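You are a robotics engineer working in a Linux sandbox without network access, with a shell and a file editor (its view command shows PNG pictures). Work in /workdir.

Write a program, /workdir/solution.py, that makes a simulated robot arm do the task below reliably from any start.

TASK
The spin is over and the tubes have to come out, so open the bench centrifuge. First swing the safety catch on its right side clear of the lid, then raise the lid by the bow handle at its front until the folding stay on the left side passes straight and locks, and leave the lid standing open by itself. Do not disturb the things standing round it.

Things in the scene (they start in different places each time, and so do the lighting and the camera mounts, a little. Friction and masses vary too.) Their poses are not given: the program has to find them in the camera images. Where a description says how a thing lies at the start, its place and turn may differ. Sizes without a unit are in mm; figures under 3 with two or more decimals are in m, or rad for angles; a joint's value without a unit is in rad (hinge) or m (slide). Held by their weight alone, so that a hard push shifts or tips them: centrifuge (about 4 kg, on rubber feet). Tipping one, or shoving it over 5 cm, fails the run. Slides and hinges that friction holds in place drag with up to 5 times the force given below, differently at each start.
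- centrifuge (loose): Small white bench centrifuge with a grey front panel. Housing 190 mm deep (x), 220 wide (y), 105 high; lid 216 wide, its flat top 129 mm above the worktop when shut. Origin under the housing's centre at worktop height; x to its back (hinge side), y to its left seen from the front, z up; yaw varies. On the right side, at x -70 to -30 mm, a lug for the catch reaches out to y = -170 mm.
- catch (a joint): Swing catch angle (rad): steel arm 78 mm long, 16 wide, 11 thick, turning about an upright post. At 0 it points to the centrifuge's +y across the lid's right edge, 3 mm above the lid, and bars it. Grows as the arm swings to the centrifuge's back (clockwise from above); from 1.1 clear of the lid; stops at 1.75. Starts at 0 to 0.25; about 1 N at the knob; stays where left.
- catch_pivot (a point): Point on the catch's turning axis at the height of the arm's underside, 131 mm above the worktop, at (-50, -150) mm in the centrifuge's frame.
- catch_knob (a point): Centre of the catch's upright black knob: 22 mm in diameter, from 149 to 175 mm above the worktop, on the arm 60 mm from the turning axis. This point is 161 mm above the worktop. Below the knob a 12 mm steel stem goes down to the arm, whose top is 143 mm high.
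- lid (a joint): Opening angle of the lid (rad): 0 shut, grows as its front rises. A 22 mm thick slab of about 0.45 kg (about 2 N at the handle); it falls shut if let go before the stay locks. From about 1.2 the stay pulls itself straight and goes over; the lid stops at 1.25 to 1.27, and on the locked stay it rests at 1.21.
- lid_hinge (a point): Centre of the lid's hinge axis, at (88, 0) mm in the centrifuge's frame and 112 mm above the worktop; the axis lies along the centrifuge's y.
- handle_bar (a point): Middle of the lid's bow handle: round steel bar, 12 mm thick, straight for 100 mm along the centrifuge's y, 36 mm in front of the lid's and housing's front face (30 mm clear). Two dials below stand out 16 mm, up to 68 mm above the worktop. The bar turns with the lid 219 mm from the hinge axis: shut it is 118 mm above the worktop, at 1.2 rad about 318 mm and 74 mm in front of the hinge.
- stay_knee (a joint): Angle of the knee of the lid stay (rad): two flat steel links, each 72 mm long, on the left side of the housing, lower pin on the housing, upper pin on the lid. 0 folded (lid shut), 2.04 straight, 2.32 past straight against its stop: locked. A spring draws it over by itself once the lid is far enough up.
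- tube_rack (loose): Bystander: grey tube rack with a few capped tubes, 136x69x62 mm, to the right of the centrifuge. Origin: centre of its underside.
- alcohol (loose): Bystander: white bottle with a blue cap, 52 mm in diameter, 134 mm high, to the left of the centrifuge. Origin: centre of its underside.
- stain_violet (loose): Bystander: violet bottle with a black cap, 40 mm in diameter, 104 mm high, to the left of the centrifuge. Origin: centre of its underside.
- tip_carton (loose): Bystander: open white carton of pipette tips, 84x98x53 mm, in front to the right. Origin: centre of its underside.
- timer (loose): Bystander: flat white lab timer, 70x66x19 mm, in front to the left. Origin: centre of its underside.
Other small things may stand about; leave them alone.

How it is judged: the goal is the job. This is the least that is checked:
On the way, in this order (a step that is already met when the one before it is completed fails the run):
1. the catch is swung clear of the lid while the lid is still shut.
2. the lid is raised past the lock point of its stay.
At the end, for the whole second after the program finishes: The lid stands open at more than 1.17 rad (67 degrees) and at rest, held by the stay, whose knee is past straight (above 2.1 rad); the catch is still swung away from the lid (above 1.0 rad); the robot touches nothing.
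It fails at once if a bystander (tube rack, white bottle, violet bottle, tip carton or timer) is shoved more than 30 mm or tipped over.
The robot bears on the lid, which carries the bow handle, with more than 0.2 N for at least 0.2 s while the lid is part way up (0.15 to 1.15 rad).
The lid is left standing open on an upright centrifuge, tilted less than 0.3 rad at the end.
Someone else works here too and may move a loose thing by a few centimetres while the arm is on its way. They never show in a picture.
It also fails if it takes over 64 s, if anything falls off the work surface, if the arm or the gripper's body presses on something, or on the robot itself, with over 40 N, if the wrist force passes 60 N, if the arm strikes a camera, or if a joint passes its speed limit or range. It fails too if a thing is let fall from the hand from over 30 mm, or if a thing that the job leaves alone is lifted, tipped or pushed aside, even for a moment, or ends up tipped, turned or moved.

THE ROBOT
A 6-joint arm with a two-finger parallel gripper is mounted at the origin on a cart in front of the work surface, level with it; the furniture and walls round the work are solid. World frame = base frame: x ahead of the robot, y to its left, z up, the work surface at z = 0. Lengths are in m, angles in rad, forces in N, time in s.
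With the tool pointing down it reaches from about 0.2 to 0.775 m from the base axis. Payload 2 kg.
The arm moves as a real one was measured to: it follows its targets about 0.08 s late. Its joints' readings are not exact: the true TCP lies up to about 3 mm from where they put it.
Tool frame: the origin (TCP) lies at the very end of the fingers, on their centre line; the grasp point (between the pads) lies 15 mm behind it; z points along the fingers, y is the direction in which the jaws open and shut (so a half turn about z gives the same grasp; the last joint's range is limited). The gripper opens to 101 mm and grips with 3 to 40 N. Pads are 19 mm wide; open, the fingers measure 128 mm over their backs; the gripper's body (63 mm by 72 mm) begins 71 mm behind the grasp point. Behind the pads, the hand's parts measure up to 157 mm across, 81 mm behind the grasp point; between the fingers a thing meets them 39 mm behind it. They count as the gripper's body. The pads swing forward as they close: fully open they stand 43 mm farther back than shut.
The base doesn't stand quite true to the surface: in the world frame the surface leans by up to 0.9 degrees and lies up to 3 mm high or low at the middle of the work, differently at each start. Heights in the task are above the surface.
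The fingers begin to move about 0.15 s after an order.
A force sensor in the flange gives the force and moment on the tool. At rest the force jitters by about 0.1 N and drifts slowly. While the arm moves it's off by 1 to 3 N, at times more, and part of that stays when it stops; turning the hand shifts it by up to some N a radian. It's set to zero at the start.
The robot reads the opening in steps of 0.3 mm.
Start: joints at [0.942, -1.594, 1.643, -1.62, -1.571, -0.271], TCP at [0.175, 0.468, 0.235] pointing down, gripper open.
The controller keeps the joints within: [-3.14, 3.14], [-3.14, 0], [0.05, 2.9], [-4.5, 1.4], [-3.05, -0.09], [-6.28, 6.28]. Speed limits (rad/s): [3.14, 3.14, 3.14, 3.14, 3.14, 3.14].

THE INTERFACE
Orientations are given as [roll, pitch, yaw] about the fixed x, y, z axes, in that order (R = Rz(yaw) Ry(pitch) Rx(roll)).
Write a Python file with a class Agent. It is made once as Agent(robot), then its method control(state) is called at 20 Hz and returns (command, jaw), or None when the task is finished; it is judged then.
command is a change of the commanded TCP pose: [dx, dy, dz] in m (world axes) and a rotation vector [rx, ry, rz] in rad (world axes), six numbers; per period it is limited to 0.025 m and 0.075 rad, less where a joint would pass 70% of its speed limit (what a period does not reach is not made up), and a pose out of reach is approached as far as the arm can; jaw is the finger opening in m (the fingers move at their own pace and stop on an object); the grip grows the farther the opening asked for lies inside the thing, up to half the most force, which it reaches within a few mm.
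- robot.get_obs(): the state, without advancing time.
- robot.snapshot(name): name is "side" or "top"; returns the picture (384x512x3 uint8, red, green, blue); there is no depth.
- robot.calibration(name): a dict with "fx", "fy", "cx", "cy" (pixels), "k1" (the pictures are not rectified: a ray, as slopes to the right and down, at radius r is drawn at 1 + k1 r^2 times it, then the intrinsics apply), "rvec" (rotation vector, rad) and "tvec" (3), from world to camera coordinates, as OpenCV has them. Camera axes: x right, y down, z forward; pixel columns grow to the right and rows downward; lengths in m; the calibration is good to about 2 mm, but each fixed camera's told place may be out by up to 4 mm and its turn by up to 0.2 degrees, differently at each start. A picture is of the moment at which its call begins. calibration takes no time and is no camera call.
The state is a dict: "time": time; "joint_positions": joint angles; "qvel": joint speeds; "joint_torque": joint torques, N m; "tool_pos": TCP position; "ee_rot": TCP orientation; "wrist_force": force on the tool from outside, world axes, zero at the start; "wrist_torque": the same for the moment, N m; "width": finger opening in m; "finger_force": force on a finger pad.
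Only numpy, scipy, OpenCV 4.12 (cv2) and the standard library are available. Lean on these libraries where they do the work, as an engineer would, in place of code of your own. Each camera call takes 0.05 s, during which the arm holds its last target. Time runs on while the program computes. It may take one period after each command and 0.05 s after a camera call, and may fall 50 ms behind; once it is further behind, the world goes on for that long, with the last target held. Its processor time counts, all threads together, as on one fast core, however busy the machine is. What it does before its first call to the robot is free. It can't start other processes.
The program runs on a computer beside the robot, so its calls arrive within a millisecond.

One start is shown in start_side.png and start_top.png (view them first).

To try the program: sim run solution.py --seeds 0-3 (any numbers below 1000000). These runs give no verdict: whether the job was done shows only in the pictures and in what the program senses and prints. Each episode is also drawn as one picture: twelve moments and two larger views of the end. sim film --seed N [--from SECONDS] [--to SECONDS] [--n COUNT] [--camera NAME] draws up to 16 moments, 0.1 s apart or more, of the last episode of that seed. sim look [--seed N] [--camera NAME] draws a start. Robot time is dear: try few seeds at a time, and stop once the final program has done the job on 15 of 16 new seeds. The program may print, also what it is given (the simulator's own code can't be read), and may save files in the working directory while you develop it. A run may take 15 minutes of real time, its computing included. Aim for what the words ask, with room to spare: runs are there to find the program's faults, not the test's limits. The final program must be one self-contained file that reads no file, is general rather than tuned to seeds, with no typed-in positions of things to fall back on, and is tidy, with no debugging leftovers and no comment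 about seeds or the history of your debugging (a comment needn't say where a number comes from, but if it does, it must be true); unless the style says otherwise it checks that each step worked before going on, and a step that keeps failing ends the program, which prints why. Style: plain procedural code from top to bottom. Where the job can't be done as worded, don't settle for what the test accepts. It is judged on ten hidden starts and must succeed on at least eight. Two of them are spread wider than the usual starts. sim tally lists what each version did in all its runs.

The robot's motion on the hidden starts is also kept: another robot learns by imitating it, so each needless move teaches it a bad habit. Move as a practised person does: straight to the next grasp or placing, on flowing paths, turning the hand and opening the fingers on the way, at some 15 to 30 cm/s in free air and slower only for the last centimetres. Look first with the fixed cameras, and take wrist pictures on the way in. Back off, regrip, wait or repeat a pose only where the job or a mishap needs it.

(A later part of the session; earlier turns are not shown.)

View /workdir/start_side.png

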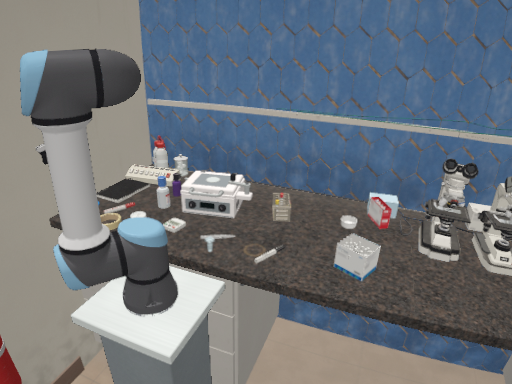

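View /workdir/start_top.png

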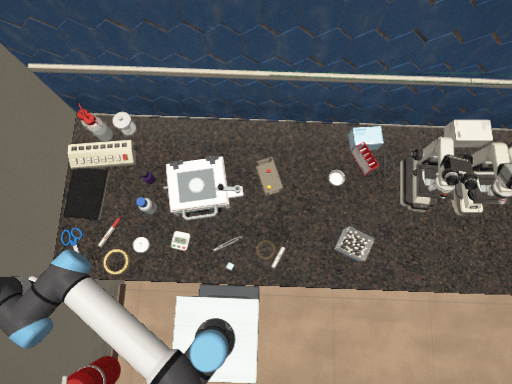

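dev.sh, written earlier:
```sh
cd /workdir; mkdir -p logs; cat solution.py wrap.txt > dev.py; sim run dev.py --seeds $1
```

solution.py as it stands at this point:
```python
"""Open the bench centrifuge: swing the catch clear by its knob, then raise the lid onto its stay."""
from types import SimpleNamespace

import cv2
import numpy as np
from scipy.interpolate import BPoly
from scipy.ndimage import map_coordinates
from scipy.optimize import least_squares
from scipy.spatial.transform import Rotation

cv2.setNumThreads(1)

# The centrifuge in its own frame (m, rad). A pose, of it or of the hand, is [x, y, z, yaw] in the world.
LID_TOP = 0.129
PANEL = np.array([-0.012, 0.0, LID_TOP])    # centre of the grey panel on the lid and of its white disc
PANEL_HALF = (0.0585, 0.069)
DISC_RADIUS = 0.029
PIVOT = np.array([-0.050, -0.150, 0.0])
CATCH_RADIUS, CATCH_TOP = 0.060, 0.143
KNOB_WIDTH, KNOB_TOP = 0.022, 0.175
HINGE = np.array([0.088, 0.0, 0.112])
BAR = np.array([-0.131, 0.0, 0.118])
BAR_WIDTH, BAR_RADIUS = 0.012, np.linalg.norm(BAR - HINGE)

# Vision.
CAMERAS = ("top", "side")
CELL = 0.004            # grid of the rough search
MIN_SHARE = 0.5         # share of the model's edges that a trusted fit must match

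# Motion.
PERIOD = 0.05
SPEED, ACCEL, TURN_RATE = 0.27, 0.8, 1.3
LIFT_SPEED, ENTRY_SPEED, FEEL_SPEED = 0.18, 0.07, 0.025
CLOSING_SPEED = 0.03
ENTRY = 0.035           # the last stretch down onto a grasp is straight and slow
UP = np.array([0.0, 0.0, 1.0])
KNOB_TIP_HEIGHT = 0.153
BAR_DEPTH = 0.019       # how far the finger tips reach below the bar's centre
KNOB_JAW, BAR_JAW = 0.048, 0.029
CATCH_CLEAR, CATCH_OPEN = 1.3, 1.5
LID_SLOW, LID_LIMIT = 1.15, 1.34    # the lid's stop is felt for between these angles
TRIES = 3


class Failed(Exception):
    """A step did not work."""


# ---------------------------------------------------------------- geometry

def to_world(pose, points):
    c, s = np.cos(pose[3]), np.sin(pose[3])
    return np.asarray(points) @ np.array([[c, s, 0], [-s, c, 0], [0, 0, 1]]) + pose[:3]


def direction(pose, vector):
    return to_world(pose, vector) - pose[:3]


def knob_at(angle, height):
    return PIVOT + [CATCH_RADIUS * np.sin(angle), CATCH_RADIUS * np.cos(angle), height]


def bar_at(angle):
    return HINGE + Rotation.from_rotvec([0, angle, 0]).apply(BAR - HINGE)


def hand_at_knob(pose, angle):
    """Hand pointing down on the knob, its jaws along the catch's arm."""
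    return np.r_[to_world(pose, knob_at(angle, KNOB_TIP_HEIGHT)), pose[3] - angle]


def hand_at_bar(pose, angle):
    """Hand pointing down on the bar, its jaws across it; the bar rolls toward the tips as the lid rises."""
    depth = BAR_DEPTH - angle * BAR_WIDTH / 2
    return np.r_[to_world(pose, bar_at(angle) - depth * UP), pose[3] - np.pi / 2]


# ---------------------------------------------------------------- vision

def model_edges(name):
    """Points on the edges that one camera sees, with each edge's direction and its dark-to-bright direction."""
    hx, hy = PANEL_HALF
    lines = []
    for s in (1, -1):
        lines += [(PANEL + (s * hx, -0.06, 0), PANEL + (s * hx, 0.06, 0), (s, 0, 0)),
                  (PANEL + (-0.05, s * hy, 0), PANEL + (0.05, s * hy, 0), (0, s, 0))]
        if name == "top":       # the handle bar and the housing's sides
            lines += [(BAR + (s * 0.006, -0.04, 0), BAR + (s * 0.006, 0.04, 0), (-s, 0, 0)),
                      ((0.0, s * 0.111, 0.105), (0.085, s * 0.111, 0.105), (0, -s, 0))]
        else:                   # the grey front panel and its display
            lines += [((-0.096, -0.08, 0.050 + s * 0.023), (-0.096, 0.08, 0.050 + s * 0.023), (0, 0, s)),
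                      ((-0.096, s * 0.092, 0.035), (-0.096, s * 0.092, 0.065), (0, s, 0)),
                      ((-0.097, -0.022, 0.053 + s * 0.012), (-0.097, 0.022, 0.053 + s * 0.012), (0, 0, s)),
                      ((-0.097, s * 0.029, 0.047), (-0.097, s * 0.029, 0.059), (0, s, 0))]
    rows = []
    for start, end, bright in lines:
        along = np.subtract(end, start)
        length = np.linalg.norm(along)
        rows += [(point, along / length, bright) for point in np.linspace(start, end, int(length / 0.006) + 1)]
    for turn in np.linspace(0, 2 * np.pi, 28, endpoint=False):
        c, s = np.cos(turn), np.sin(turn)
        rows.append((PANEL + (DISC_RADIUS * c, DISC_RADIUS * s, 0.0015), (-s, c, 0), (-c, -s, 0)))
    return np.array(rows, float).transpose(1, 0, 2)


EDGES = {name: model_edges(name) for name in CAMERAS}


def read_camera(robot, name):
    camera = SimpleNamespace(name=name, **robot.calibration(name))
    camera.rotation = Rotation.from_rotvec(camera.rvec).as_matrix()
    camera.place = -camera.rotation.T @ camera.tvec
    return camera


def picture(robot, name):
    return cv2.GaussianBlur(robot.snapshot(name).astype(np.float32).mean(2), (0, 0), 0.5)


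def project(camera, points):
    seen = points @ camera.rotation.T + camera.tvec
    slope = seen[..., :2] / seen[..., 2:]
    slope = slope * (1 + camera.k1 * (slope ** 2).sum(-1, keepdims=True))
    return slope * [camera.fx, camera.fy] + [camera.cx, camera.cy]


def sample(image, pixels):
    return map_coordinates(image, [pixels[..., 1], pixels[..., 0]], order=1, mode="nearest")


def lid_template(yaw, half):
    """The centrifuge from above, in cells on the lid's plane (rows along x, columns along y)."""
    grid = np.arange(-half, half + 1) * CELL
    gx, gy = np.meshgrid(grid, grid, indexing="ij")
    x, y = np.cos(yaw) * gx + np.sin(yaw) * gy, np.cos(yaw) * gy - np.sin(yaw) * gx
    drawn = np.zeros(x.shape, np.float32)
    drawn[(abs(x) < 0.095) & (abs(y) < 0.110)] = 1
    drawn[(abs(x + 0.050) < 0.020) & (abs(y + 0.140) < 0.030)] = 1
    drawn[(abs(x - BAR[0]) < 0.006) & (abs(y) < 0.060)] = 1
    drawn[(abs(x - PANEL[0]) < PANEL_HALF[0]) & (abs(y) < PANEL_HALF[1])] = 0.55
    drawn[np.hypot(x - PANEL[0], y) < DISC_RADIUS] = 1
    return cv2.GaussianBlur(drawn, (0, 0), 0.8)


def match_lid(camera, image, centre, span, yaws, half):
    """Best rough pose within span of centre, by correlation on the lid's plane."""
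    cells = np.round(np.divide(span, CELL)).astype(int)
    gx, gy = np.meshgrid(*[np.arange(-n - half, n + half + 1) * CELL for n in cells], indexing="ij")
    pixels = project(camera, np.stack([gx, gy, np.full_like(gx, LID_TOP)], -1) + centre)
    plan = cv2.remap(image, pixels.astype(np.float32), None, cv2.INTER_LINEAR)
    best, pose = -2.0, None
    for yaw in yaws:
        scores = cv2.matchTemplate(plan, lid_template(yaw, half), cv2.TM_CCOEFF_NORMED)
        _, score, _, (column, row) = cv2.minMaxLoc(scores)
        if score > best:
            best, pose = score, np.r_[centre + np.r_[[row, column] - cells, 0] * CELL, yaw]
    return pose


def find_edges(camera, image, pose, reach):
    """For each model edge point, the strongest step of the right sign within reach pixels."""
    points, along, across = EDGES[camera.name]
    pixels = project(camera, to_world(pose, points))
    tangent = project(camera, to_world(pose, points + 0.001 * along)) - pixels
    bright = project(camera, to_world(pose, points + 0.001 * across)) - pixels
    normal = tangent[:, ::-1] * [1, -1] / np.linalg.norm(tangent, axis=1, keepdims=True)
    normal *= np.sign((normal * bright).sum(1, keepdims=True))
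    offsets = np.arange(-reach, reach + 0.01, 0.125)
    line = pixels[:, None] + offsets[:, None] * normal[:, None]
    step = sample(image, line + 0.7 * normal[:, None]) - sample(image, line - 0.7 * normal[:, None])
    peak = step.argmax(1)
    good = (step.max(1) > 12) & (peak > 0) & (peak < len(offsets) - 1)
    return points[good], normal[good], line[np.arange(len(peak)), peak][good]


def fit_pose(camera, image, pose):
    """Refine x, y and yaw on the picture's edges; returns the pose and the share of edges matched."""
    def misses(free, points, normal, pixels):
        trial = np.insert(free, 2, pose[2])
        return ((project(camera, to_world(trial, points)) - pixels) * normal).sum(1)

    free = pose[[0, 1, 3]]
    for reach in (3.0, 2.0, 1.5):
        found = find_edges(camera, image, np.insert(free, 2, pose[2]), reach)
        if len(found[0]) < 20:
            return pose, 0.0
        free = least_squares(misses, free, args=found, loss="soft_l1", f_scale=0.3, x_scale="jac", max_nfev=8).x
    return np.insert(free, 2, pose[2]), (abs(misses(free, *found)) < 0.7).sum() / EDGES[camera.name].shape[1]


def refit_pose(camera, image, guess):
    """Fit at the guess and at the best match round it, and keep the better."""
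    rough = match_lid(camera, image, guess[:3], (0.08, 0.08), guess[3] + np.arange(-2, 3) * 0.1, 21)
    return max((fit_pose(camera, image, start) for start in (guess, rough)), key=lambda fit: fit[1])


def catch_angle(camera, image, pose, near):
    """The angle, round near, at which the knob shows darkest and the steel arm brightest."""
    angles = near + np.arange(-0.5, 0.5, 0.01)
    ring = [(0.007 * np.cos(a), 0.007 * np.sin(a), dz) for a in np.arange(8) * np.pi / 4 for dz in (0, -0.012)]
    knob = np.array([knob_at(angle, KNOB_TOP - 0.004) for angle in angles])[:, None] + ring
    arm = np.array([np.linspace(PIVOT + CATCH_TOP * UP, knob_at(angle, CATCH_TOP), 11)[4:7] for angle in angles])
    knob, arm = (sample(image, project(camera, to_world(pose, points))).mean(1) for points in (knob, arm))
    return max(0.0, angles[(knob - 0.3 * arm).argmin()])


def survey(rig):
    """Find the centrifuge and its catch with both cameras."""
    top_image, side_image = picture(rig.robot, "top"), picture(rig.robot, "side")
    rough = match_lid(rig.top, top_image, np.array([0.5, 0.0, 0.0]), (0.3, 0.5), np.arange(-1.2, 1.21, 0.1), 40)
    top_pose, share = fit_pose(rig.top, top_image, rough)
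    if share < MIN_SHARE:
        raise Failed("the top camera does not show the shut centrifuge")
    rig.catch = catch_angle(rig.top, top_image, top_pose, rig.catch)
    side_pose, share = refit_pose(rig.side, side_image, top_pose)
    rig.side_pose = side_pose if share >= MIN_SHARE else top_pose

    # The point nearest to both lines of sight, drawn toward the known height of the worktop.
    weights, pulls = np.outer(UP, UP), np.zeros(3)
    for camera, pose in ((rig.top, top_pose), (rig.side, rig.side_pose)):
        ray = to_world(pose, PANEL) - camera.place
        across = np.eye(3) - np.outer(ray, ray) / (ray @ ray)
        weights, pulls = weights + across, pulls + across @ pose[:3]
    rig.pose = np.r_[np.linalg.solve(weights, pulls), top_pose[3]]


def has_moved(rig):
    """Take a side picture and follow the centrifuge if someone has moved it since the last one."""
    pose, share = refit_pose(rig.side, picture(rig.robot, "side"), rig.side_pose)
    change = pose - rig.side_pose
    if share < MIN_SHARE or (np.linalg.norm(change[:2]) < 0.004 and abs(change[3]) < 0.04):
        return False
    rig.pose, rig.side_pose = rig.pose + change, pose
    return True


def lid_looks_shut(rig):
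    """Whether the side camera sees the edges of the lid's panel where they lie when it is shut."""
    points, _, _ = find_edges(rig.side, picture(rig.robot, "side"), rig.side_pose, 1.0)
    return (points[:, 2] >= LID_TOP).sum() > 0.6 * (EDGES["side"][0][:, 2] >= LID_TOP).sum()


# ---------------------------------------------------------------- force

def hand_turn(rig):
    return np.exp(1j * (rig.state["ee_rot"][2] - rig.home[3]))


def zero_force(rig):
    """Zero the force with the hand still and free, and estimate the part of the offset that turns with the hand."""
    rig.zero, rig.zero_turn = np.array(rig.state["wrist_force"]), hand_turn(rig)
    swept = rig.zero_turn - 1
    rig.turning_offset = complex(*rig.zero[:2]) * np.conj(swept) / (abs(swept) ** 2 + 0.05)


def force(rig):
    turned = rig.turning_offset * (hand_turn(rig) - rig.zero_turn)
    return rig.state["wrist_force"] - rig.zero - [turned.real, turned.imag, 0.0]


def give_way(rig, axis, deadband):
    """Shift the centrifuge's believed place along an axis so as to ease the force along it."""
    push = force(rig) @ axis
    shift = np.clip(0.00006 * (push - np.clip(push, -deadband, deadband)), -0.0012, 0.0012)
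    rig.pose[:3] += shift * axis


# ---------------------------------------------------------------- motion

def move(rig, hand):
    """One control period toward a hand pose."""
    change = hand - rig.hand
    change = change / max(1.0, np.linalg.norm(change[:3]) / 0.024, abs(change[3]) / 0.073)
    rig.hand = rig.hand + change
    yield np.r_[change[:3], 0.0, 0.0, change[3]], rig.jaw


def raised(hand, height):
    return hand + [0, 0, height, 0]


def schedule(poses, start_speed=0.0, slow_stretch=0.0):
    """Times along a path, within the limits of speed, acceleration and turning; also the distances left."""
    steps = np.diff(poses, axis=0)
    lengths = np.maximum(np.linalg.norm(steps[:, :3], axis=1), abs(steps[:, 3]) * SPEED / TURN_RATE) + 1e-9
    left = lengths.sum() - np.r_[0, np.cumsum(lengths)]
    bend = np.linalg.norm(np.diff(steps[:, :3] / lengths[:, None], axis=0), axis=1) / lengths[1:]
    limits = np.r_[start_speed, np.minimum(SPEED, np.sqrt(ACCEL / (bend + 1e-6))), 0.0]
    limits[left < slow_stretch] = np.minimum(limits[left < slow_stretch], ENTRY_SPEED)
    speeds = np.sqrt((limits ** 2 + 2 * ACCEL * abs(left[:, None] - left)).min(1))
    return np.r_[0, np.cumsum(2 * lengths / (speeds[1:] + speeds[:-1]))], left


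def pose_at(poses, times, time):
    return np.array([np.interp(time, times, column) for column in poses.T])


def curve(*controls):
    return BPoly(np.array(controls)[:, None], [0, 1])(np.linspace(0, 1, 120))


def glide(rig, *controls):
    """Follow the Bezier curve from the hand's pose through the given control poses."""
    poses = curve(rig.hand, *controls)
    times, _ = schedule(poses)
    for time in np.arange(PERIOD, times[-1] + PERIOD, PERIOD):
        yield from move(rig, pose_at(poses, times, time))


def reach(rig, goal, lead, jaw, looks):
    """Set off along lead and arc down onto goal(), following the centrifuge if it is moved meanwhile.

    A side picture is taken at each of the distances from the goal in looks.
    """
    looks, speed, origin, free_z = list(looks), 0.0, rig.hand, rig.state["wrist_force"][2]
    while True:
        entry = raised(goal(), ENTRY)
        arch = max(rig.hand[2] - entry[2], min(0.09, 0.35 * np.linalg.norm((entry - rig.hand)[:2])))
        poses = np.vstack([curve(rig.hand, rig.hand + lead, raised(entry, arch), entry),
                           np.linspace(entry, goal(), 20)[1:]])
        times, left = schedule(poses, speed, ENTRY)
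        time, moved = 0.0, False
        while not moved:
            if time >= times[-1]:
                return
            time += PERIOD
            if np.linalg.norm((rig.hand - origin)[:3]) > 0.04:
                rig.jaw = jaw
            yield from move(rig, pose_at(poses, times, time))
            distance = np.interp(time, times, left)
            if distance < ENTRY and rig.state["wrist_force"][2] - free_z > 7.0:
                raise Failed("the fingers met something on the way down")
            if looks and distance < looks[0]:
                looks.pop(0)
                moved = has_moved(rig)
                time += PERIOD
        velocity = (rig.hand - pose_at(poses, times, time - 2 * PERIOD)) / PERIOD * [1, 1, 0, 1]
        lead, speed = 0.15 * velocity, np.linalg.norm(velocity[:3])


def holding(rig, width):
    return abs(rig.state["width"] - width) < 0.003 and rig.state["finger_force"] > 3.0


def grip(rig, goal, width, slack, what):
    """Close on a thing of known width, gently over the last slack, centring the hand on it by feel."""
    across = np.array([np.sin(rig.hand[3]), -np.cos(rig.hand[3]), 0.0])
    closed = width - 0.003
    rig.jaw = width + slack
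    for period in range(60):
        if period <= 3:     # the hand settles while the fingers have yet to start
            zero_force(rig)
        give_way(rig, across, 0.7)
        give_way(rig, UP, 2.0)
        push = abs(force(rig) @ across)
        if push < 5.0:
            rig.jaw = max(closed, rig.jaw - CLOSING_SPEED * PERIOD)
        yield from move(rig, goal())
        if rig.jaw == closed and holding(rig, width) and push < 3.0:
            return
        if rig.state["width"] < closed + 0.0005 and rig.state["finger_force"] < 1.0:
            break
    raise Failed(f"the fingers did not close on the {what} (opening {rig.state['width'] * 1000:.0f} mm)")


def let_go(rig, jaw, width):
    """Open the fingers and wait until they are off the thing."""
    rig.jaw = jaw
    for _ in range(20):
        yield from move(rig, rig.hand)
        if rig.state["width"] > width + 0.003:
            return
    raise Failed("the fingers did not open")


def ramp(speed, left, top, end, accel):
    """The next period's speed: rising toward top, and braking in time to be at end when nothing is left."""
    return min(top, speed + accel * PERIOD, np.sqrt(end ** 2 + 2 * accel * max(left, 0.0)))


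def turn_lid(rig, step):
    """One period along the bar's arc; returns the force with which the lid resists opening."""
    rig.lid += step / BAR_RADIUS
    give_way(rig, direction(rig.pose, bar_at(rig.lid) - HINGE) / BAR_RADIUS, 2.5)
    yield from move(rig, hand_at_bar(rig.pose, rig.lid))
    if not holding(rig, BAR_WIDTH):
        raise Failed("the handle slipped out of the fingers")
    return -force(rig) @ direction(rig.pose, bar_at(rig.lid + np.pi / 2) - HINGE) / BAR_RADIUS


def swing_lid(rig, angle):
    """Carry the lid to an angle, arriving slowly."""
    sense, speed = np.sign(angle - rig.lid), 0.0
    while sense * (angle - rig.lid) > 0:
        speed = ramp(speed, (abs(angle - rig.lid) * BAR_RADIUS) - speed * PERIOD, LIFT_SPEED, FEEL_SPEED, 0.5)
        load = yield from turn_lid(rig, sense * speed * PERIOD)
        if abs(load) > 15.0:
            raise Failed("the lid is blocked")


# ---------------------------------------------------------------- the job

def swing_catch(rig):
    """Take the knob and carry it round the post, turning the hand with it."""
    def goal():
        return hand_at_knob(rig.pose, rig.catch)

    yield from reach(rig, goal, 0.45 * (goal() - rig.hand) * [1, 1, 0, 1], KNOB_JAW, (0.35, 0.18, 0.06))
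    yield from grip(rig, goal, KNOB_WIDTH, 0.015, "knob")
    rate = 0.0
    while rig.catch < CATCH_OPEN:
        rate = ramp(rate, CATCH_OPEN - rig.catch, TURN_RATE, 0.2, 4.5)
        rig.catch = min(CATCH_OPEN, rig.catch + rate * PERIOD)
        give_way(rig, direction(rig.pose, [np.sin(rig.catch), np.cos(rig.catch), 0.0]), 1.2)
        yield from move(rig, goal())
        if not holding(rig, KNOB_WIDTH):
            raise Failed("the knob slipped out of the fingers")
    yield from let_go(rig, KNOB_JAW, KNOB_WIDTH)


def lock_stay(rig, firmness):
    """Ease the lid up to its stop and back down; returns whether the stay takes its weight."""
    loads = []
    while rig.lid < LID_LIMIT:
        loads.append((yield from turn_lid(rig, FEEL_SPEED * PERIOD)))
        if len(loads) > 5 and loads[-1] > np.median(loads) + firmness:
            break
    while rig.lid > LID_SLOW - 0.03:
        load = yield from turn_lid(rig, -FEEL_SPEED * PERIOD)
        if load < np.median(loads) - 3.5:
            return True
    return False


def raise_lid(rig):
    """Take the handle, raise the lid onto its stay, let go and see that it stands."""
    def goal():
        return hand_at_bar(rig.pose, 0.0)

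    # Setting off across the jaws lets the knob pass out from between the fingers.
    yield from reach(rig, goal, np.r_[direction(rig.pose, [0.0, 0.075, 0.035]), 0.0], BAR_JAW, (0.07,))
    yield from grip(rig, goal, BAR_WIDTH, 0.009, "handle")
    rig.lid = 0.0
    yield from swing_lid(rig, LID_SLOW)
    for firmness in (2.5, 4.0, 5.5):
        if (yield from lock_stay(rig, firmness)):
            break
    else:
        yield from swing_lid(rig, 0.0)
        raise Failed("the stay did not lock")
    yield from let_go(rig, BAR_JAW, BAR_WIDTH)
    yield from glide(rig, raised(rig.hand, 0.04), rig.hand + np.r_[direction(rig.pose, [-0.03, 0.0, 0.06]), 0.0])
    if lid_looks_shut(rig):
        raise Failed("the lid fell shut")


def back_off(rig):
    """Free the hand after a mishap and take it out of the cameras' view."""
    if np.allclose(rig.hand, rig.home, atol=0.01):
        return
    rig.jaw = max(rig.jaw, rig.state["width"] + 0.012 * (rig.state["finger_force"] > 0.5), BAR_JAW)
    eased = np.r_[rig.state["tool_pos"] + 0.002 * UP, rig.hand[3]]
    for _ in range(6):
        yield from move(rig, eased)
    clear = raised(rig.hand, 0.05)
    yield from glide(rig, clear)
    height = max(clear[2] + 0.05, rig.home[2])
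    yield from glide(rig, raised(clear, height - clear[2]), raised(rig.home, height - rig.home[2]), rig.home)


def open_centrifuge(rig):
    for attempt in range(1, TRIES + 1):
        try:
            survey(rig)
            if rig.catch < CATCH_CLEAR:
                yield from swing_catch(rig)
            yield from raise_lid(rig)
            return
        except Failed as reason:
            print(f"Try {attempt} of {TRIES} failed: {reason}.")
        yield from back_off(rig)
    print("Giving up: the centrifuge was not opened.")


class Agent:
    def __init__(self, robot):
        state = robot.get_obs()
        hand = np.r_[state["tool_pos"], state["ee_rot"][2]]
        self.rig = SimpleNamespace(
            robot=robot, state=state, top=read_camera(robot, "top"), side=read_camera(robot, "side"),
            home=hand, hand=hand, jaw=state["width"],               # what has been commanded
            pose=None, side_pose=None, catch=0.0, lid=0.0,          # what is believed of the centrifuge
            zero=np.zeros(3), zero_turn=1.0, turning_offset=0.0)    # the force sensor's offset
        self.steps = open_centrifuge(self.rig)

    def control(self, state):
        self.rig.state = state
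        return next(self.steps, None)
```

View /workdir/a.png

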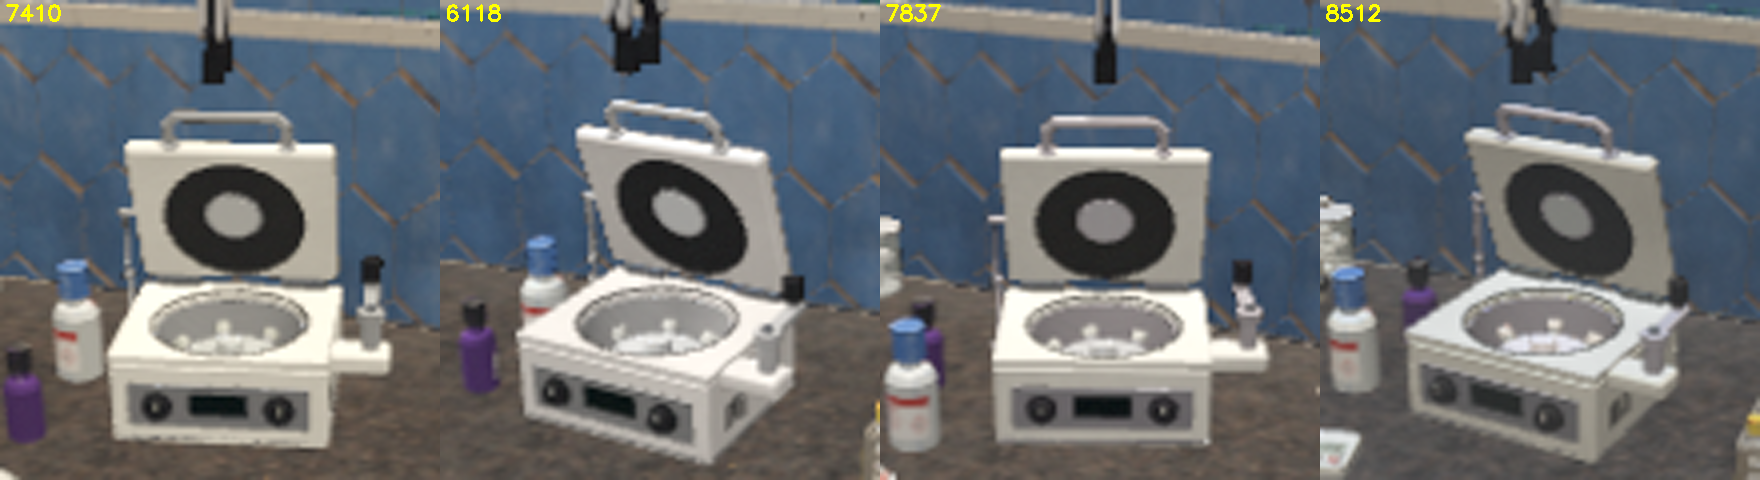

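```bash
cd /workdir; python3 - <<'E'
s=open('solution.py').read()
s=s.replace('''HINGE) / BAR_RADIUS, 2.5)
''','''HINGE) / BAR_RADIUS, 2.5)
    give_way(rig, direction(rig.pose, [0.0, 1.0, 0.0]), 2.0)
''')
s=s.replace("CATCH_CLEAR, CATCH_OPEN = 1.3, 1.5","CATCH_CLEAR, CATCH_OPEN = 1.25, 1.47")
s=s.replace("(abs(angle - rig.lid) * BAR_RADIUS) - speed","abs(angle - rig.lid) * BAR_RADIUS - speed")
open('solution.py','w').write(s)
E
bash dev.sh 5-10 | grep -v drawn
```

```text
seed 5: ran (13.45 s)
  peaks (forces smoothed over 0.04 s; joint_speed as a share of its limit): {'wrist_N': 13.99, 'joint_speed': 0.4}
  printed:
    log 3159 T 12.0 pose [ 0.57   0.113  0.001 -0.091] catch 0.0 drift [-0.0015 -0.005   0.0011  0.    ]
    {'tch.grip': 13.3, 'tch.let_go': 1.4, 'lid.grip': 3.0, 'lid.swing_lid': 11.0, 'lid.lock_stay': 5.4, 'lid.let_go': 6.3, 'lid.glide': 2.0} lidmax 1.262 end 1.193
seed 6: ran (13.6 s)
  peaks (forces smoothed over 0.04 s; joint_speed as a share of its limit): {'wrist_N': 12.57, 'joint_speed': 0.39}
  printed:
    log 7243 T 12.15 pose [ 0.63   0.002  0.003 -0.187] catch 0.23 drift [-0.0006 -0.0029 -0.0004  0.    ]
    {'tch.grip': 10.9, 'tch.let_go': 3.0, 'lid.grip': 2.8, 'lid.swing_lid': 6.8, 'lid.lock_stay': 5.9, 'lid.let_go': 4.2, 'lid.glide': 2.4} lidmax 1.262 end 1.199
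seed 7: ran (13.6 s)
  peaks (forces smoothed over 0.04 s; joint_speed as a share of its limit): {'wrist_N': 16.45, 'joint_speed': 0.38}
  printed:
    log 7610 T 12.15 pose [ 0.59   0.04   0.002 -0.606] catch 0.05 drift [-0.0016 -0.0064  0.0013  0.    ]
    {'tch.grip': 14.7, 'tch.let_go': 7.4, 'lid.grip': 7.4, 'lid.swing_lid': 6.7, 'lid.lock_stay': 6.1, 'lid.let_go': 6.4, 'lid.glide': 2.7} lidmax 1.268 end 1.193
seed 8: ran (13.6 s)
  peaks (forces smoothed over 0.04 s; joint_speed as a share of its limit): {'wrist_N': 8.52, 'joint_speed': 0.4}
  printed:
    log 0262 T 12.15 pose [ 0.567  0.002  0.    -0.117] catch 0.2 drift [-0.0001  0.0012  0.      0.    ]
    {'tch.grip': 3.3, 'tch.let_go': 5.5, 'lid.grip': 7.2, 'lid.swing_lid': 5.7, 'lid.lock_stay': 5.3, 'lid.let_go': 5.5, 'lid.glide': 1.8} lidmax 1.268 end 1.193
seed 9: ran (1.7 s)
  peaks (forces smoothed over 0.04 s; joint_speed as a share of its limit): {'wrist_N': 0.04, 'joint_speed': 0.0}
  printed:
    Try 1 of 3 failed: the top camera does not show the shut centrifuge.
    Try 2 of 3 failed: the top camera does not show the shut centrifuge.
    Try 3 of 3 failed: the top camera does not show the shut centrifuge.
    Giving up: the centrifuge was not opened.
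    {} lidmax 0.000 end 0.000
seed 10: ran (14.25 s)
  peaks (forces smoothed over 0.04 s; joint_speed as a share of its limit): {'wrist_N': 15.05, 'joint_speed': 0.39}
  printed:
    log 7087 T 12.8 pose [ 0.597 -0.132  0.    -0.579] catch 0.11 drift [ 0.0013 -0.0035 -0.      0.    ]
    {'tch.grip': 13.9, 'tch.let_go': 5.9, 'lid.grip': 3.4, 'lid.swing_lid': 6.5, 'lid.lock_stay': 6.9, 'lid.let_go': 5.1, 'lid.glide': 2.2} lidmax 1.268 end 1.199
6 run
```

```bash
cd /workdir; ls -lt logs | head -8; cat > t2.py <<'E'
import pickle,glob,time
from solution import *
for f in sorted(glob.glob('logs/*.pkl')):
    L=pickle.load(open(f,'rb')); rb=SimpleNamespace(calibration=L['cal'].get)
    top,side=read_camera(rb,'top'),read_camera(rb,'side')
    P=[(t,n,picture(SimpleNamespace(snapshot=lambda n:im),n)) for t,n,im in L['pics']]
    rough=match_lid(top,P[0][2],np.array([0.5,0,0.]),(0.3,0.5),np.arange(-1.2,1.21,.1),40)
    p,sh=fit_pose(top,P[0][2],rough); q,s2=refit_pose(side,P[1][2],p)
    print(f,rough.round(3),p.round(3),round(sh,2),'side',((q-p)*1e3).round(0),round(s2,2))
    if L['rows'][0]['pose'] is None:
        cv2.imwrite('b.png',cv2.resize(np.hstack([L['pics'][0][2],L['pics'][1][2]])[...,::-1],None,fx=2,fy=2,interpolation=cv2.INTER_CUBIC));continue
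    for t,n,im in P[2:]:
        if n=='side':
            r,s=refit_pose(side,im,q); pts=find_edges(side,im,q,1.0)[0]
            print('     %.2f'%t,((r-q)*1e3).round(1),round(s,2),'shut %.2f'%((pts[:,2]>=LID_TOP).sum()/(EDGES['side'][0][:,2]>=LID_TOP).sum()))
E
python3 t2.py
```

View /workdir/b.png

```text
total 57672
-rw-r--r-- 1 agent agent 5500165 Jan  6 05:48 7087.pkl
-rw-r--r-- 1 agent agent 4720463 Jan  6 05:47 4634.pkl
-rw-r--r-- 1 agent agent 5490463 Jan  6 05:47 0262.pkl
-rw-r--r-- 1 agent agent 5490360 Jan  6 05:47 7243.pkl
-rw-r--r-- 1 agent agent 5488639 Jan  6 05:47 3159.pkl
-rw-r--r-- 1 agent agent 5490463 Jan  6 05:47 7610.pkl
-rw-r--r-- 1 agent agent 5494830 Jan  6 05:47 6118.pkl
logs/0262.pkl [ 0.56  0.    0.   -0.1 ] [ 0.567  0.002  0.    -0.117] 0.86 side [ 2. -0.  0.  6.] 0.85
     1.60 [0.  0.  0.  0.8] 0.86 shut 0.87
     2.25 [ 0.1 -0.   0.   0.6] 0.85 shut 0.87
     2.70 [ 0.  -0.1  0.  -0.1] 0.85 shut 0.87
     6.45 [ 0.  -0.2  0.  -1.1] 0.85 shut 0.89
     12.15 [ -0.9  -2.5   0.  -15.2] 0.4 shut 0.07
     12.25 [ -1.4  -6.    0.  -32. ] 0.38 shut 0.06
logs/3159.pkl [ 0.564  0.108  0.    -0.1  ] [ 0.571  0.112  0.    -0.091] 0.77 side [5. 5. 0. 3.] 0.89
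     1.25 [-0.   0.   0.   0.4] 0.87 shut 0.94
     1.90 [-0.1 -0.1  0.  -0.6] 0.88 shut 0.93
     2.35 [-0.  -0.   0.  -0.4] 0.88 shut 0.93
     6.60 [-0.3 -0.9  0.  -5.9] 0.83 shut 0.86
     12.00 [-0.2  1.3  0.   9.2] 0.42 shut 0.09
     12.10 [-0.3  0.8  0.   7. ] 0.42 shut 0.09
logs/4634.pkl [ 0.56 -0.06  0.    0.2 ] [ 0.568 -0.058  0.     0.181] 0.38 side [-14.   1.   0.   5.] 0.84
logs/5730.pkl [ 0.552  0.02   0.    -0.2  ] [ 0.557  0.022  0.    -0.197] 0.94 side [-6.  1.  0.  1.] 0.89
     1.55 [-0.  -0.1  0.  -0.6] 0.89 shut 0.94
     2.15 [-0.1 -0.1  0.  -0.4] 0.89 shut 0.94
     2.55 [-0.  0.  0.  0.] 0.89 shut 0.94
     6.10 [-0.4 -0.6  0.  -4.1] 0.88 shut 0.89
     11.80 [ 0.6 -0.1  0.  -5.9] 0.44 shut 0.08
logs/6118.pkl [ 0.592 -0.024  0.    -0.2  ] [ 0.596 -0.022  0.    -0.166] 0.98 side [ 5.  8.  0. -3.] 0.84
     1.70 [-0.  -0.   0.  -0.2] 0.85 shut 0.90
     2.35 [-0.   0.   0.   0.6] 0.84 shut 0.90
     2.80 [-0.  -0.1  0.   0.4] 0.85 shut 0.90
     7.10 [-0.4 -1.5  0.  -9.5] 0.85 shut 0.88
     12.45 [ -1.2  -2.5   0.  -11. ] 0.42 shut 0.09
     12.55 [ -1.4  -2.5   0.  -10.4] 0.43 shut 0.09
logs/7087.pkl [ 0.592 -0.132  0.    -0.6  ] [ 0.598 -0.134  0.    -0.579] 1.0 side [0. 5. 0. 9.] 0.91
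     1.90 [ 0.  -0.   0.   0.4] 0.89 shut 0.95
     2.55 [ 0.  -0.   0.  -0.2] 0.9 shut 0.95
     3.00 [ 0.  -0.   0.   0.1] 0.9 shut 0.95
     7.30 [-0.2 -0.4  0.  -2.4] 0.89 shut 0.92
     12.80 [1.6 2.  0.  6.2] 0.46 shut 0.24
     12.90 [1.6 2.  0.  6.6] 0.48 shut 0.24
logs/7243.pkl [ 0.624  0.     0.    -0.2  ] [ 0.629  0.002  0.    -0.187] 0.87 side [17.  6.  0.  5.] 0.79
     1.75 [0.  0.  0.  0.6] 0.81 shut 0.89
     2.35 [ 0.   0.   0.  -0.1] 0.79 shut 0.88
     2.80 [ 0.  -0.   0.  -0.1] 0.79 shut 0.88
     6.75 [-0.4 -1.2  0.  -8.4] 0.78 shut 0.88
     12.15 [-1.8 -1.5  0.  -4.3] 0.43 shut 0.14
     12.25 [-1.7 -1.9  0.  -8. ] 0.45 shut 0.14
logs/7410.pkl [ 0.62  -0.012  0.     0.2  ] [ 0.628 -0.01   0.     0.214] 0.99 side [  1. -10.   0. -11.] 0.89
     1.85 [-0.2  0.2  0.   2.9] 0.91 shut 0.96
     2.50 [-0.2  0.2  0.   3.3] 0.91 shut 0.96
     2.95 [-0.1  0.1  0.   1.6] 0.9 shut 0.96
     7.05 [ 0.1 -0.1  0.  -1.4] 0.88 shut 0.90
     12.50 [1.9 1.7 0.  3.7] 0.54 shut 0.26
     12.60 [1.9 1.6 0.  3. ] 0.54 shut 0.26
logs/7610.pkl [ 0.584  0.036  0.    -0.6  ] [ 0.591  0.038  0.    -0.606] 0.81 side [  7.   7.   0. -14.] 0.77
     1.35 [ 0.   0.   0.  -0.2] 0.74 shut 0.86
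     2.00 [ 0.1 -0.   0.  -0.2] 0.75 shut 0.86
     2.45 [ 0.1 -0.1  0.  -1.1] 0.75 shut 0.86
     6.45 [-0.6 -0.4  0.   2.6] 0.85 shut 0.98
     12.15 [-0.2  1.8  0.  18.9] 0.44 shut 0.19
     12.25 [-0.2  1.9  0.  19.2] 0.43 shut 0.19
logs/7837.pkl [0.62  0.004 0.    0.4  ] [0.625 0.006 0.    0.385] 0.96 side [ -2.   0.   0. -11.] 0.88
     1.85 [-0.2 -0.   0.   0.5] 0.87 shut 1.00
     2.50 [-0.3 -0.   0.   0.3] 0.87 shut 1.00
     2.95 [-0.3 -0.   0.   0.6] 0.88 shut 1.00
     7.00 [-0.2 -0.5  0.  -1.7] 0.83 shut 0.88
     12.70 [ 2.   2.7  0.  16.6] 0.43 shut 0.24
     12.80 [ 2.1  2.4  0.  13.6] 0.44 shut 0.24
logs/8512.pkl [ 0.588  0.02   0.    -0.1  ] [ 0.595  0.02   0.    -0.133] 0.88 side [ 2. -4.  0.  7.] 0.88
     1.60 [ 0.  -0.   0.   0.6] 0.88 shut 0.90
     2.25 [0.  0.  0.  0.4] 0.88 shut 0.89
     2.70 [-0.   0.1  0.   1.3] 0.88 shut 0.89
     6.65 [0.  0.4 0.  2.2] 0.87 shut 0.88
     12.20 [0.3 0.4 0.  0. ] 0.45 shut 0.11
     12.30 [ 0.4  0.1  0.  -1.2] 0.45 shut 0.11
```

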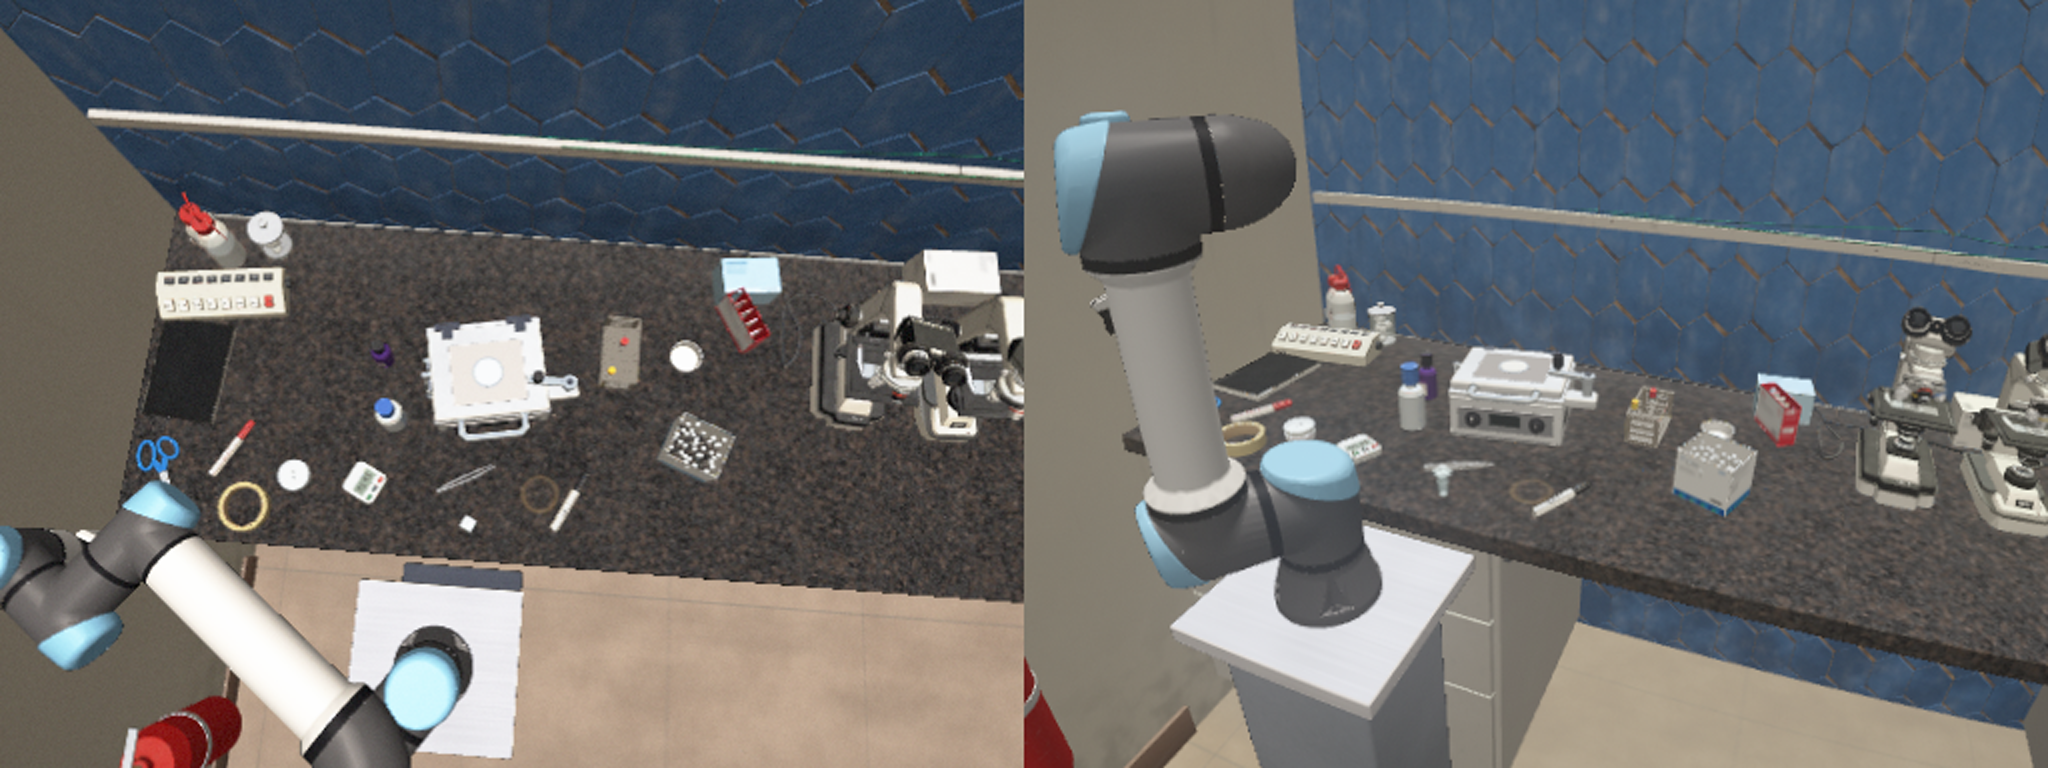

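```bash
cd /workdir; cat > t3.py <<'E'
import pickle,glob,time
from solution import *
T=[];F=[];D=[]
for f in sorted(glob.glob('logs/*.pkl')):
    L=pickle.load(open(f,'rb')); rb=SimpleNamespace(calibration=L['cal'].get)
    top,side=read_camera(rb,'top'),read_camera(rb,'side')
    P=[picture(SimpleNamespace(snapshot=lambda n:im),n) for t,n,im in L['pics']]
    p,sh=fit_pose(top,P[0],match_lid(top,P[0],np.array([0.5,0,0.]),(0.3,0.5),np.arange(-1.2,1.21,.1),40)); q,s2=refit_pose(side,P[1],p)
    X,Y=np.meshgrid(.15-np.arange(700)*.0005,.2-np.arange(800)*.0005,indexing='ij')
    T.append(sample(P[0],project(top,to_world(p,np.stack([X,Y,X*0+.105],-1)))))
    Z,Y=np.meshgrid(.15-np.arange(350)*.0005,.2-np.arange(800)*.0005,indexing='ij')
    F.append(sample(P[1],project(side,to_world(q,np.stack([Z*0-.095,Y,Z],-1)))))
    print(f,[sample(im,project(c,to_world(pp,PANEL+np.array([[0,0,0],[0,.05,0],[0,.09,0]])))).round() for c,im,pp in((top,P[0],p),(side,P[1],q))])
    last=[im for (t,n,_),im in zip(L['pics'],P) if n=='side'][-1]
    D.append(np.clip(128+last-P[1],0,255)[140:300,120:400])
o=cv2.cvtColor(np.vstack([np.mean(T,0),np.mean(F,0)]).astype('u1'),cv2.COLOR_GRAY2BGR)
for i in range(0,1100,100): o[i:i+1,::4]=(0,0,255); o[::4,i:i+1]=(0,0,255)
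cv2.imwrite('a.png',o)
D+=[D[0]*0]*(-len(D)%4);cv2.imwrite('b.png',cv2.resize(np.vstack([np.hstack(D[i:i+4]) for i in range(0,len(D),4)]),None,fx=1.6,fy=1.6))
E
python3 t3.py
```

View /workdir/a.png

View /workdir/b.png

```text
logs/0262.pkl [array([249., 196., 238.], dtype=float32), array([242., 179., 231.], dtype=float32)]
logs/3159.pkl [array([251., 205., 250.], dtype=float32), array([243., 178., 240.], dtype=float32)]
logs/4634.pkl [array([251., 234., 242.], dtype=float32), array([239., 184., 231.], dtype=float32)]
logs/5730.pkl [array([250., 157., 251.], dtype=float32), array([253., 172., 252.], dtype=float32)]
logs/6118.pkl [array([252., 175., 250.], dtype=float32), array([252., 169., 251.], dtype=float32)]
logs/7087.pkl [array([235., 165., 245.], dtype=float32), array([213., 161., 227.], dtype=float32)]
logs/7243.pkl [array([250., 201., 238.], dtype=float32), array([246., 179., 234.], dtype=float32)]
logs/7410.pkl [array([249., 168., 253.], dtype=float32), array([241., 169., 253.], dtype=float32)]
logs/7610.pkl [array([249., 192., 246.], dtype=float32), array([238., 175., 232.], dtype=float32)]
logs/7837.pkl [array([248., 192., 252.], dtype=float32), array([236., 181., 253.], dtype=float32)]
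logs/8512.pkl [array([247., 185., 239.], dtype=float32), array([237., 172., 233.], dtype=float32)]
[ WARN:0@2.299] global loadsave.cpp:1063 imwrite_ Unsupported depth image for selected encoder is fallbacked to CV_8U.
```

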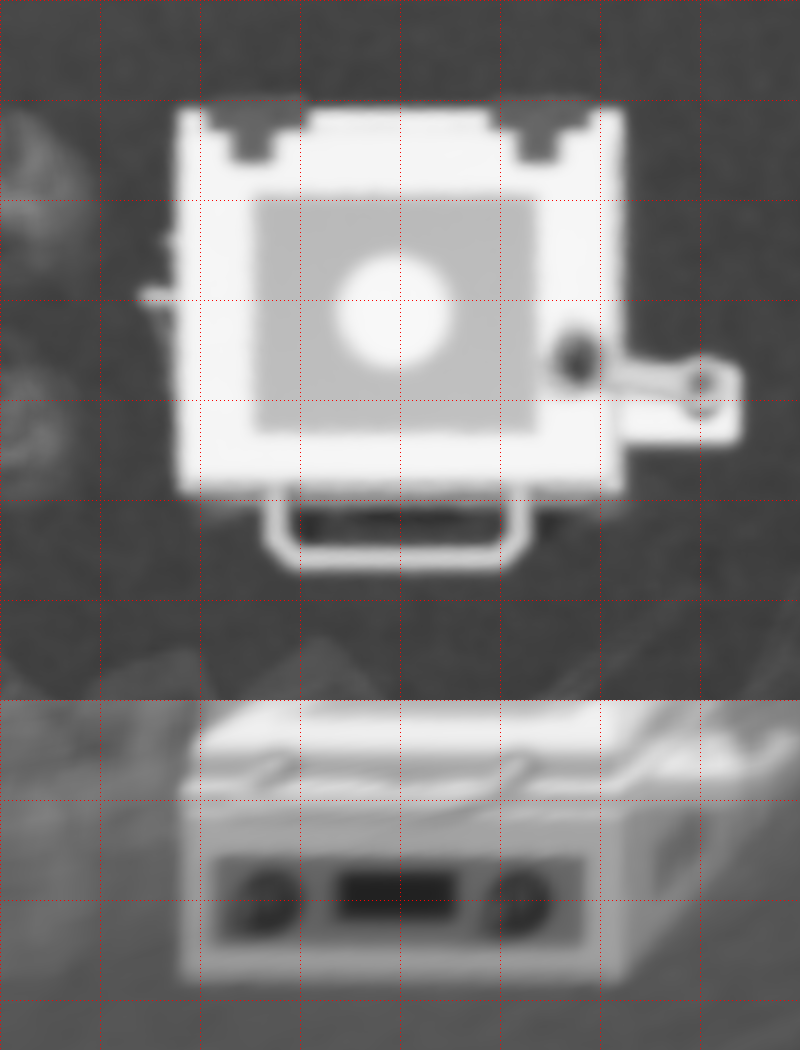

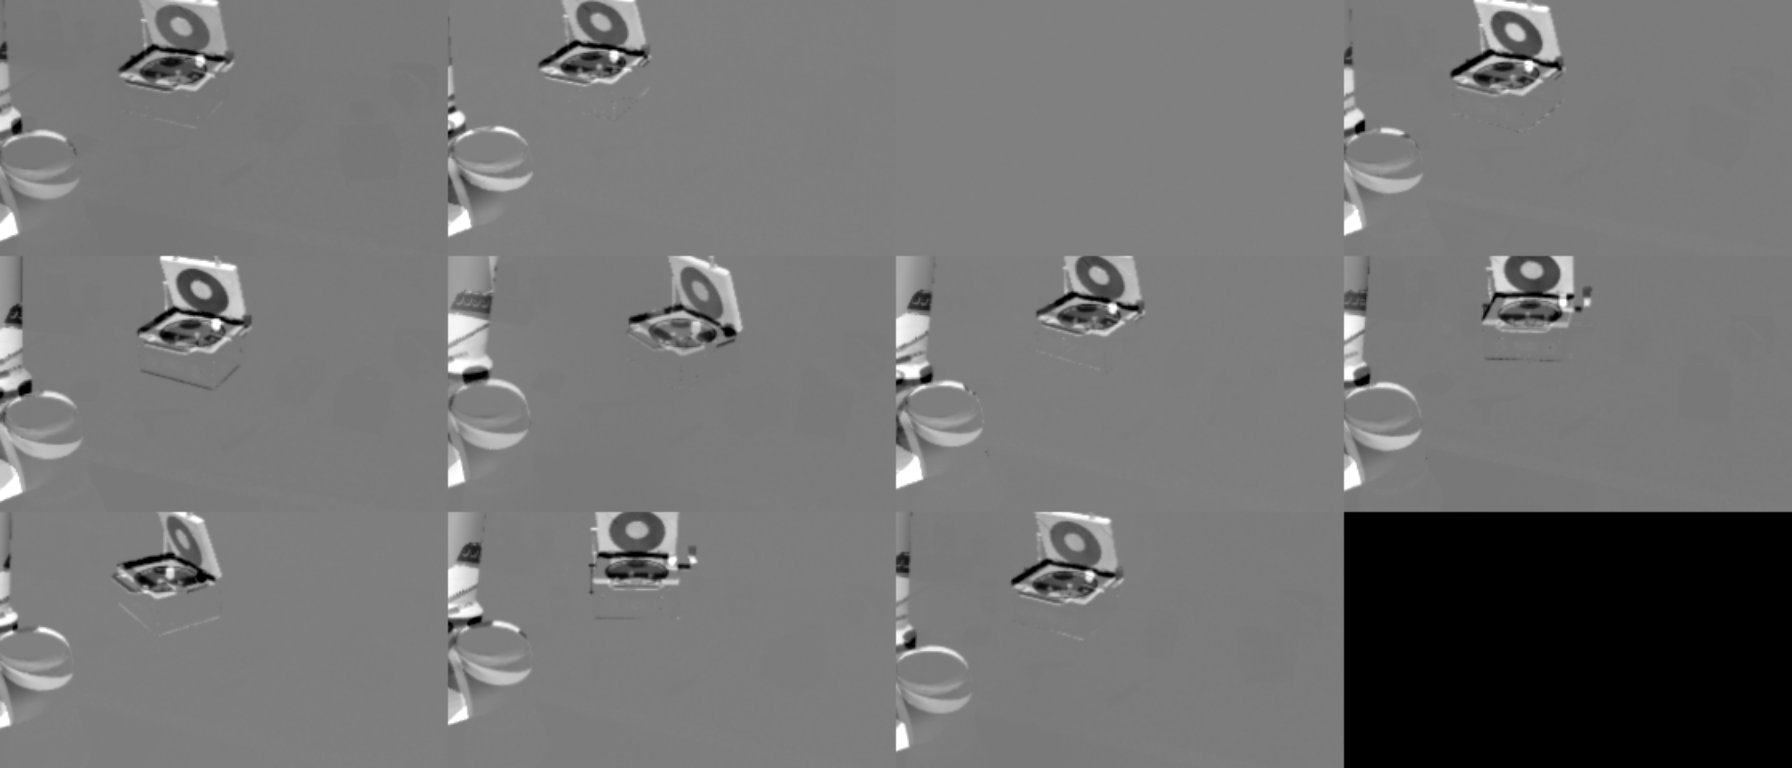

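```bash
cd /workdir; python3 - <<'E'
s=open('solution.py').read()
old=s[s.index('        if name == "top":       #'):s.index('        else:                   # the grey')]
s=s.replace(old,'''        if name == "top":       # the bow handle and the housing's sides
            lines += [(BAR + (s * 0.006, -0.045, 0), BAR + (s * 0.006, 0.045, 0), (-s, 0, 0)),
                      (BAR + (0.010, s * 0.066, 0), BAR + (0.024, s * 0.066, 0), (0, -s, 0)),
                      ((0.0, s * 0.111, 0.105), (0.090, s * 0.111, 0.105), (0, -s, 0))]
''')
s=s.replace('''    rows = []
    for start''','''    if name == "top":           # the rest of the outline, which still shows when glare hides the panel
        lines += [((0.096, -0.040, 0.105), (0.096, 0.040, 0.105), (-1, 0, 0)),
                  ((-0.090, 0.111, 0.105), (-0.040, 0.111, 0.105), (0, -1, 0)),
                  ((-0.071, -0.165, 0.105), (-0.071, -0.118, 0.105), (1, 0, 0)),
                  ((-0.067, -0.171, 0.105), (-0.040, -0.171, 0.105), (0, 1, 0))]
    rows = []
    for start''')
s=s.replace("step.max(1) > 12","step.max(1) > 8").replace("MIN_SHARE = 0.5 ","MIN_SHARE = 0.4 ")
open('solution.py','w').write(s)
E
cat > t4.py <<'E'
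import pickle,glob,time
from solution import *
rng=np.random.default_rng(0);bad=0;N=0;tm=0;fal=[];falt=[]
for f in sorted(glob.glob('logs/*.pkl')):
    L=pickle.load(open(f,'rb')); rb=SimpleNamespace(calibration=L['cal'].get)
    top,side=read_camera(rb,'top'),read_camera(rb,'side')
    P=[(t,n,picture(SimpleNamespace(snapshot=lambda n:im),n)) for t,n,im in L['pics']]
    rough=match_lid(top,P[0][2],np.array([0.5,0,0.]),(0.3,0.5),np.arange(-1.2,1.21,.1),40)
    p,sh=fit_pose(top,P[0][2],rough); q,s2=refit_pose(side,P[1][2],p)
    # total glare: paint the panel out
    g=P[0][2].copy(); cv2.fillPoly(g,[project(top,to_world(p,PANEL+np.array([[.066,.076,0],[.066,-.076,0],[-.066,-.076,0],[-.066,.076,0]]))).round().astype('i4')],248)
    pg,sg=fit_pose(top,g,match_lid(top,g,np.array([0.5,0,0.]),(0.3,0.5),np.arange(-1.2,1.21,.1),40))
    print(f,((rough-p)*1e3).round(),p.round(4),round(sh,2),'glare',((pg-p)*1e3).round(1),round(sg,2),'side',round(s2,2),'catch',catch_angle(top,P[0][2],p,0).round(2))
    for k in range(10):
        d=rng.uniform(-1,1,4)*[.07,.07,0,.3]
        r,s=fit_pose(top,P[0][2],p+d)
        if abs(r-p)[:2].max()>.005: falt.append(s)
    for t,n,im in P[2:]:
        if n=='side' and t<9:
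          for k in range(12):
            d=rng.uniform(-1,1,4)*[.05,.05,0,.2];t0=time.process_time()
            r,s=refit_pose(side,im,q+d);N+=1;tm=max(tm,time.process_time()-t0)
            if abs(r-q)[:2].max()>.003 or abs(r-q)[3]>.02: bad+=1;print('   bad',round(t,2),d.round(3),((r-q)*1e3).round(),round(s,2))
            r,s=fit_pose(side,im,q+d)
            if abs(r-q)[:2].max()>.005: fal.append(s)
print(bad,N,tm,np.percentile(fal,[50,95,100]),np.percentile(falt,[50,95,100]))
E
python3 t4.py
```

```text
logs/0262.pkl [-7. -2.  0. 17.] [ 0.5671  0.0023  0.     -0.1171] 0.89 glare [-0.  -0.   0.  -0.2] 0.48 side 0.85 catch 0.2
   bad 1.6 [-0.042  0.033  0.    -0.104] [ -79.   18.    0. -277.] 0.23
   bad 1.6 [-0.005  0.03  -0.    -0.179] [ 3. 34.  0. -4.] 0.46
   bad 1.6 [-0.01  -0.03  -0.     0.032] [ -3. -23.   0.  11.] 0.49
   bad 1.6 [-0.006  0.045 -0.    -0.03 ] [ 5. 49.  0. 10.] 0.42
   bad 1.6 [ 0.012  0.05   0.    -0.016] [ 4. 47.  0.  6.] 0.41
   bad 2.25 [-0.046  0.023  0.    -0.189] [ -56.    8.    0. -102.] 0.22
   bad 2.25 [-0.038 -0.021  0.     0.022] [ -71.   13.    0. -297.] 0.19
   bad 2.7 [-0.008  0.033 -0.    -0.054] [ 4. 41.  0. -6.] 0.45
Traceback (most recent call last):
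  File "/workdir/t4.py", line 13, in <module>
    print(f,((rough-p)*1e3).round(),p.round(4),round(sh,2),'glare',((pg-p)*1e3).round(1),round(sg,2),'side',round(s2,2),'catch',catch_angle(top,P[0][2],p,0).round(2))
                                                                                                                                ^^^^^^^^^^^^^^^^^^^^^^^^^^^^^^^^^^
AttributeError: 'float' object has no attribute 'round'
```

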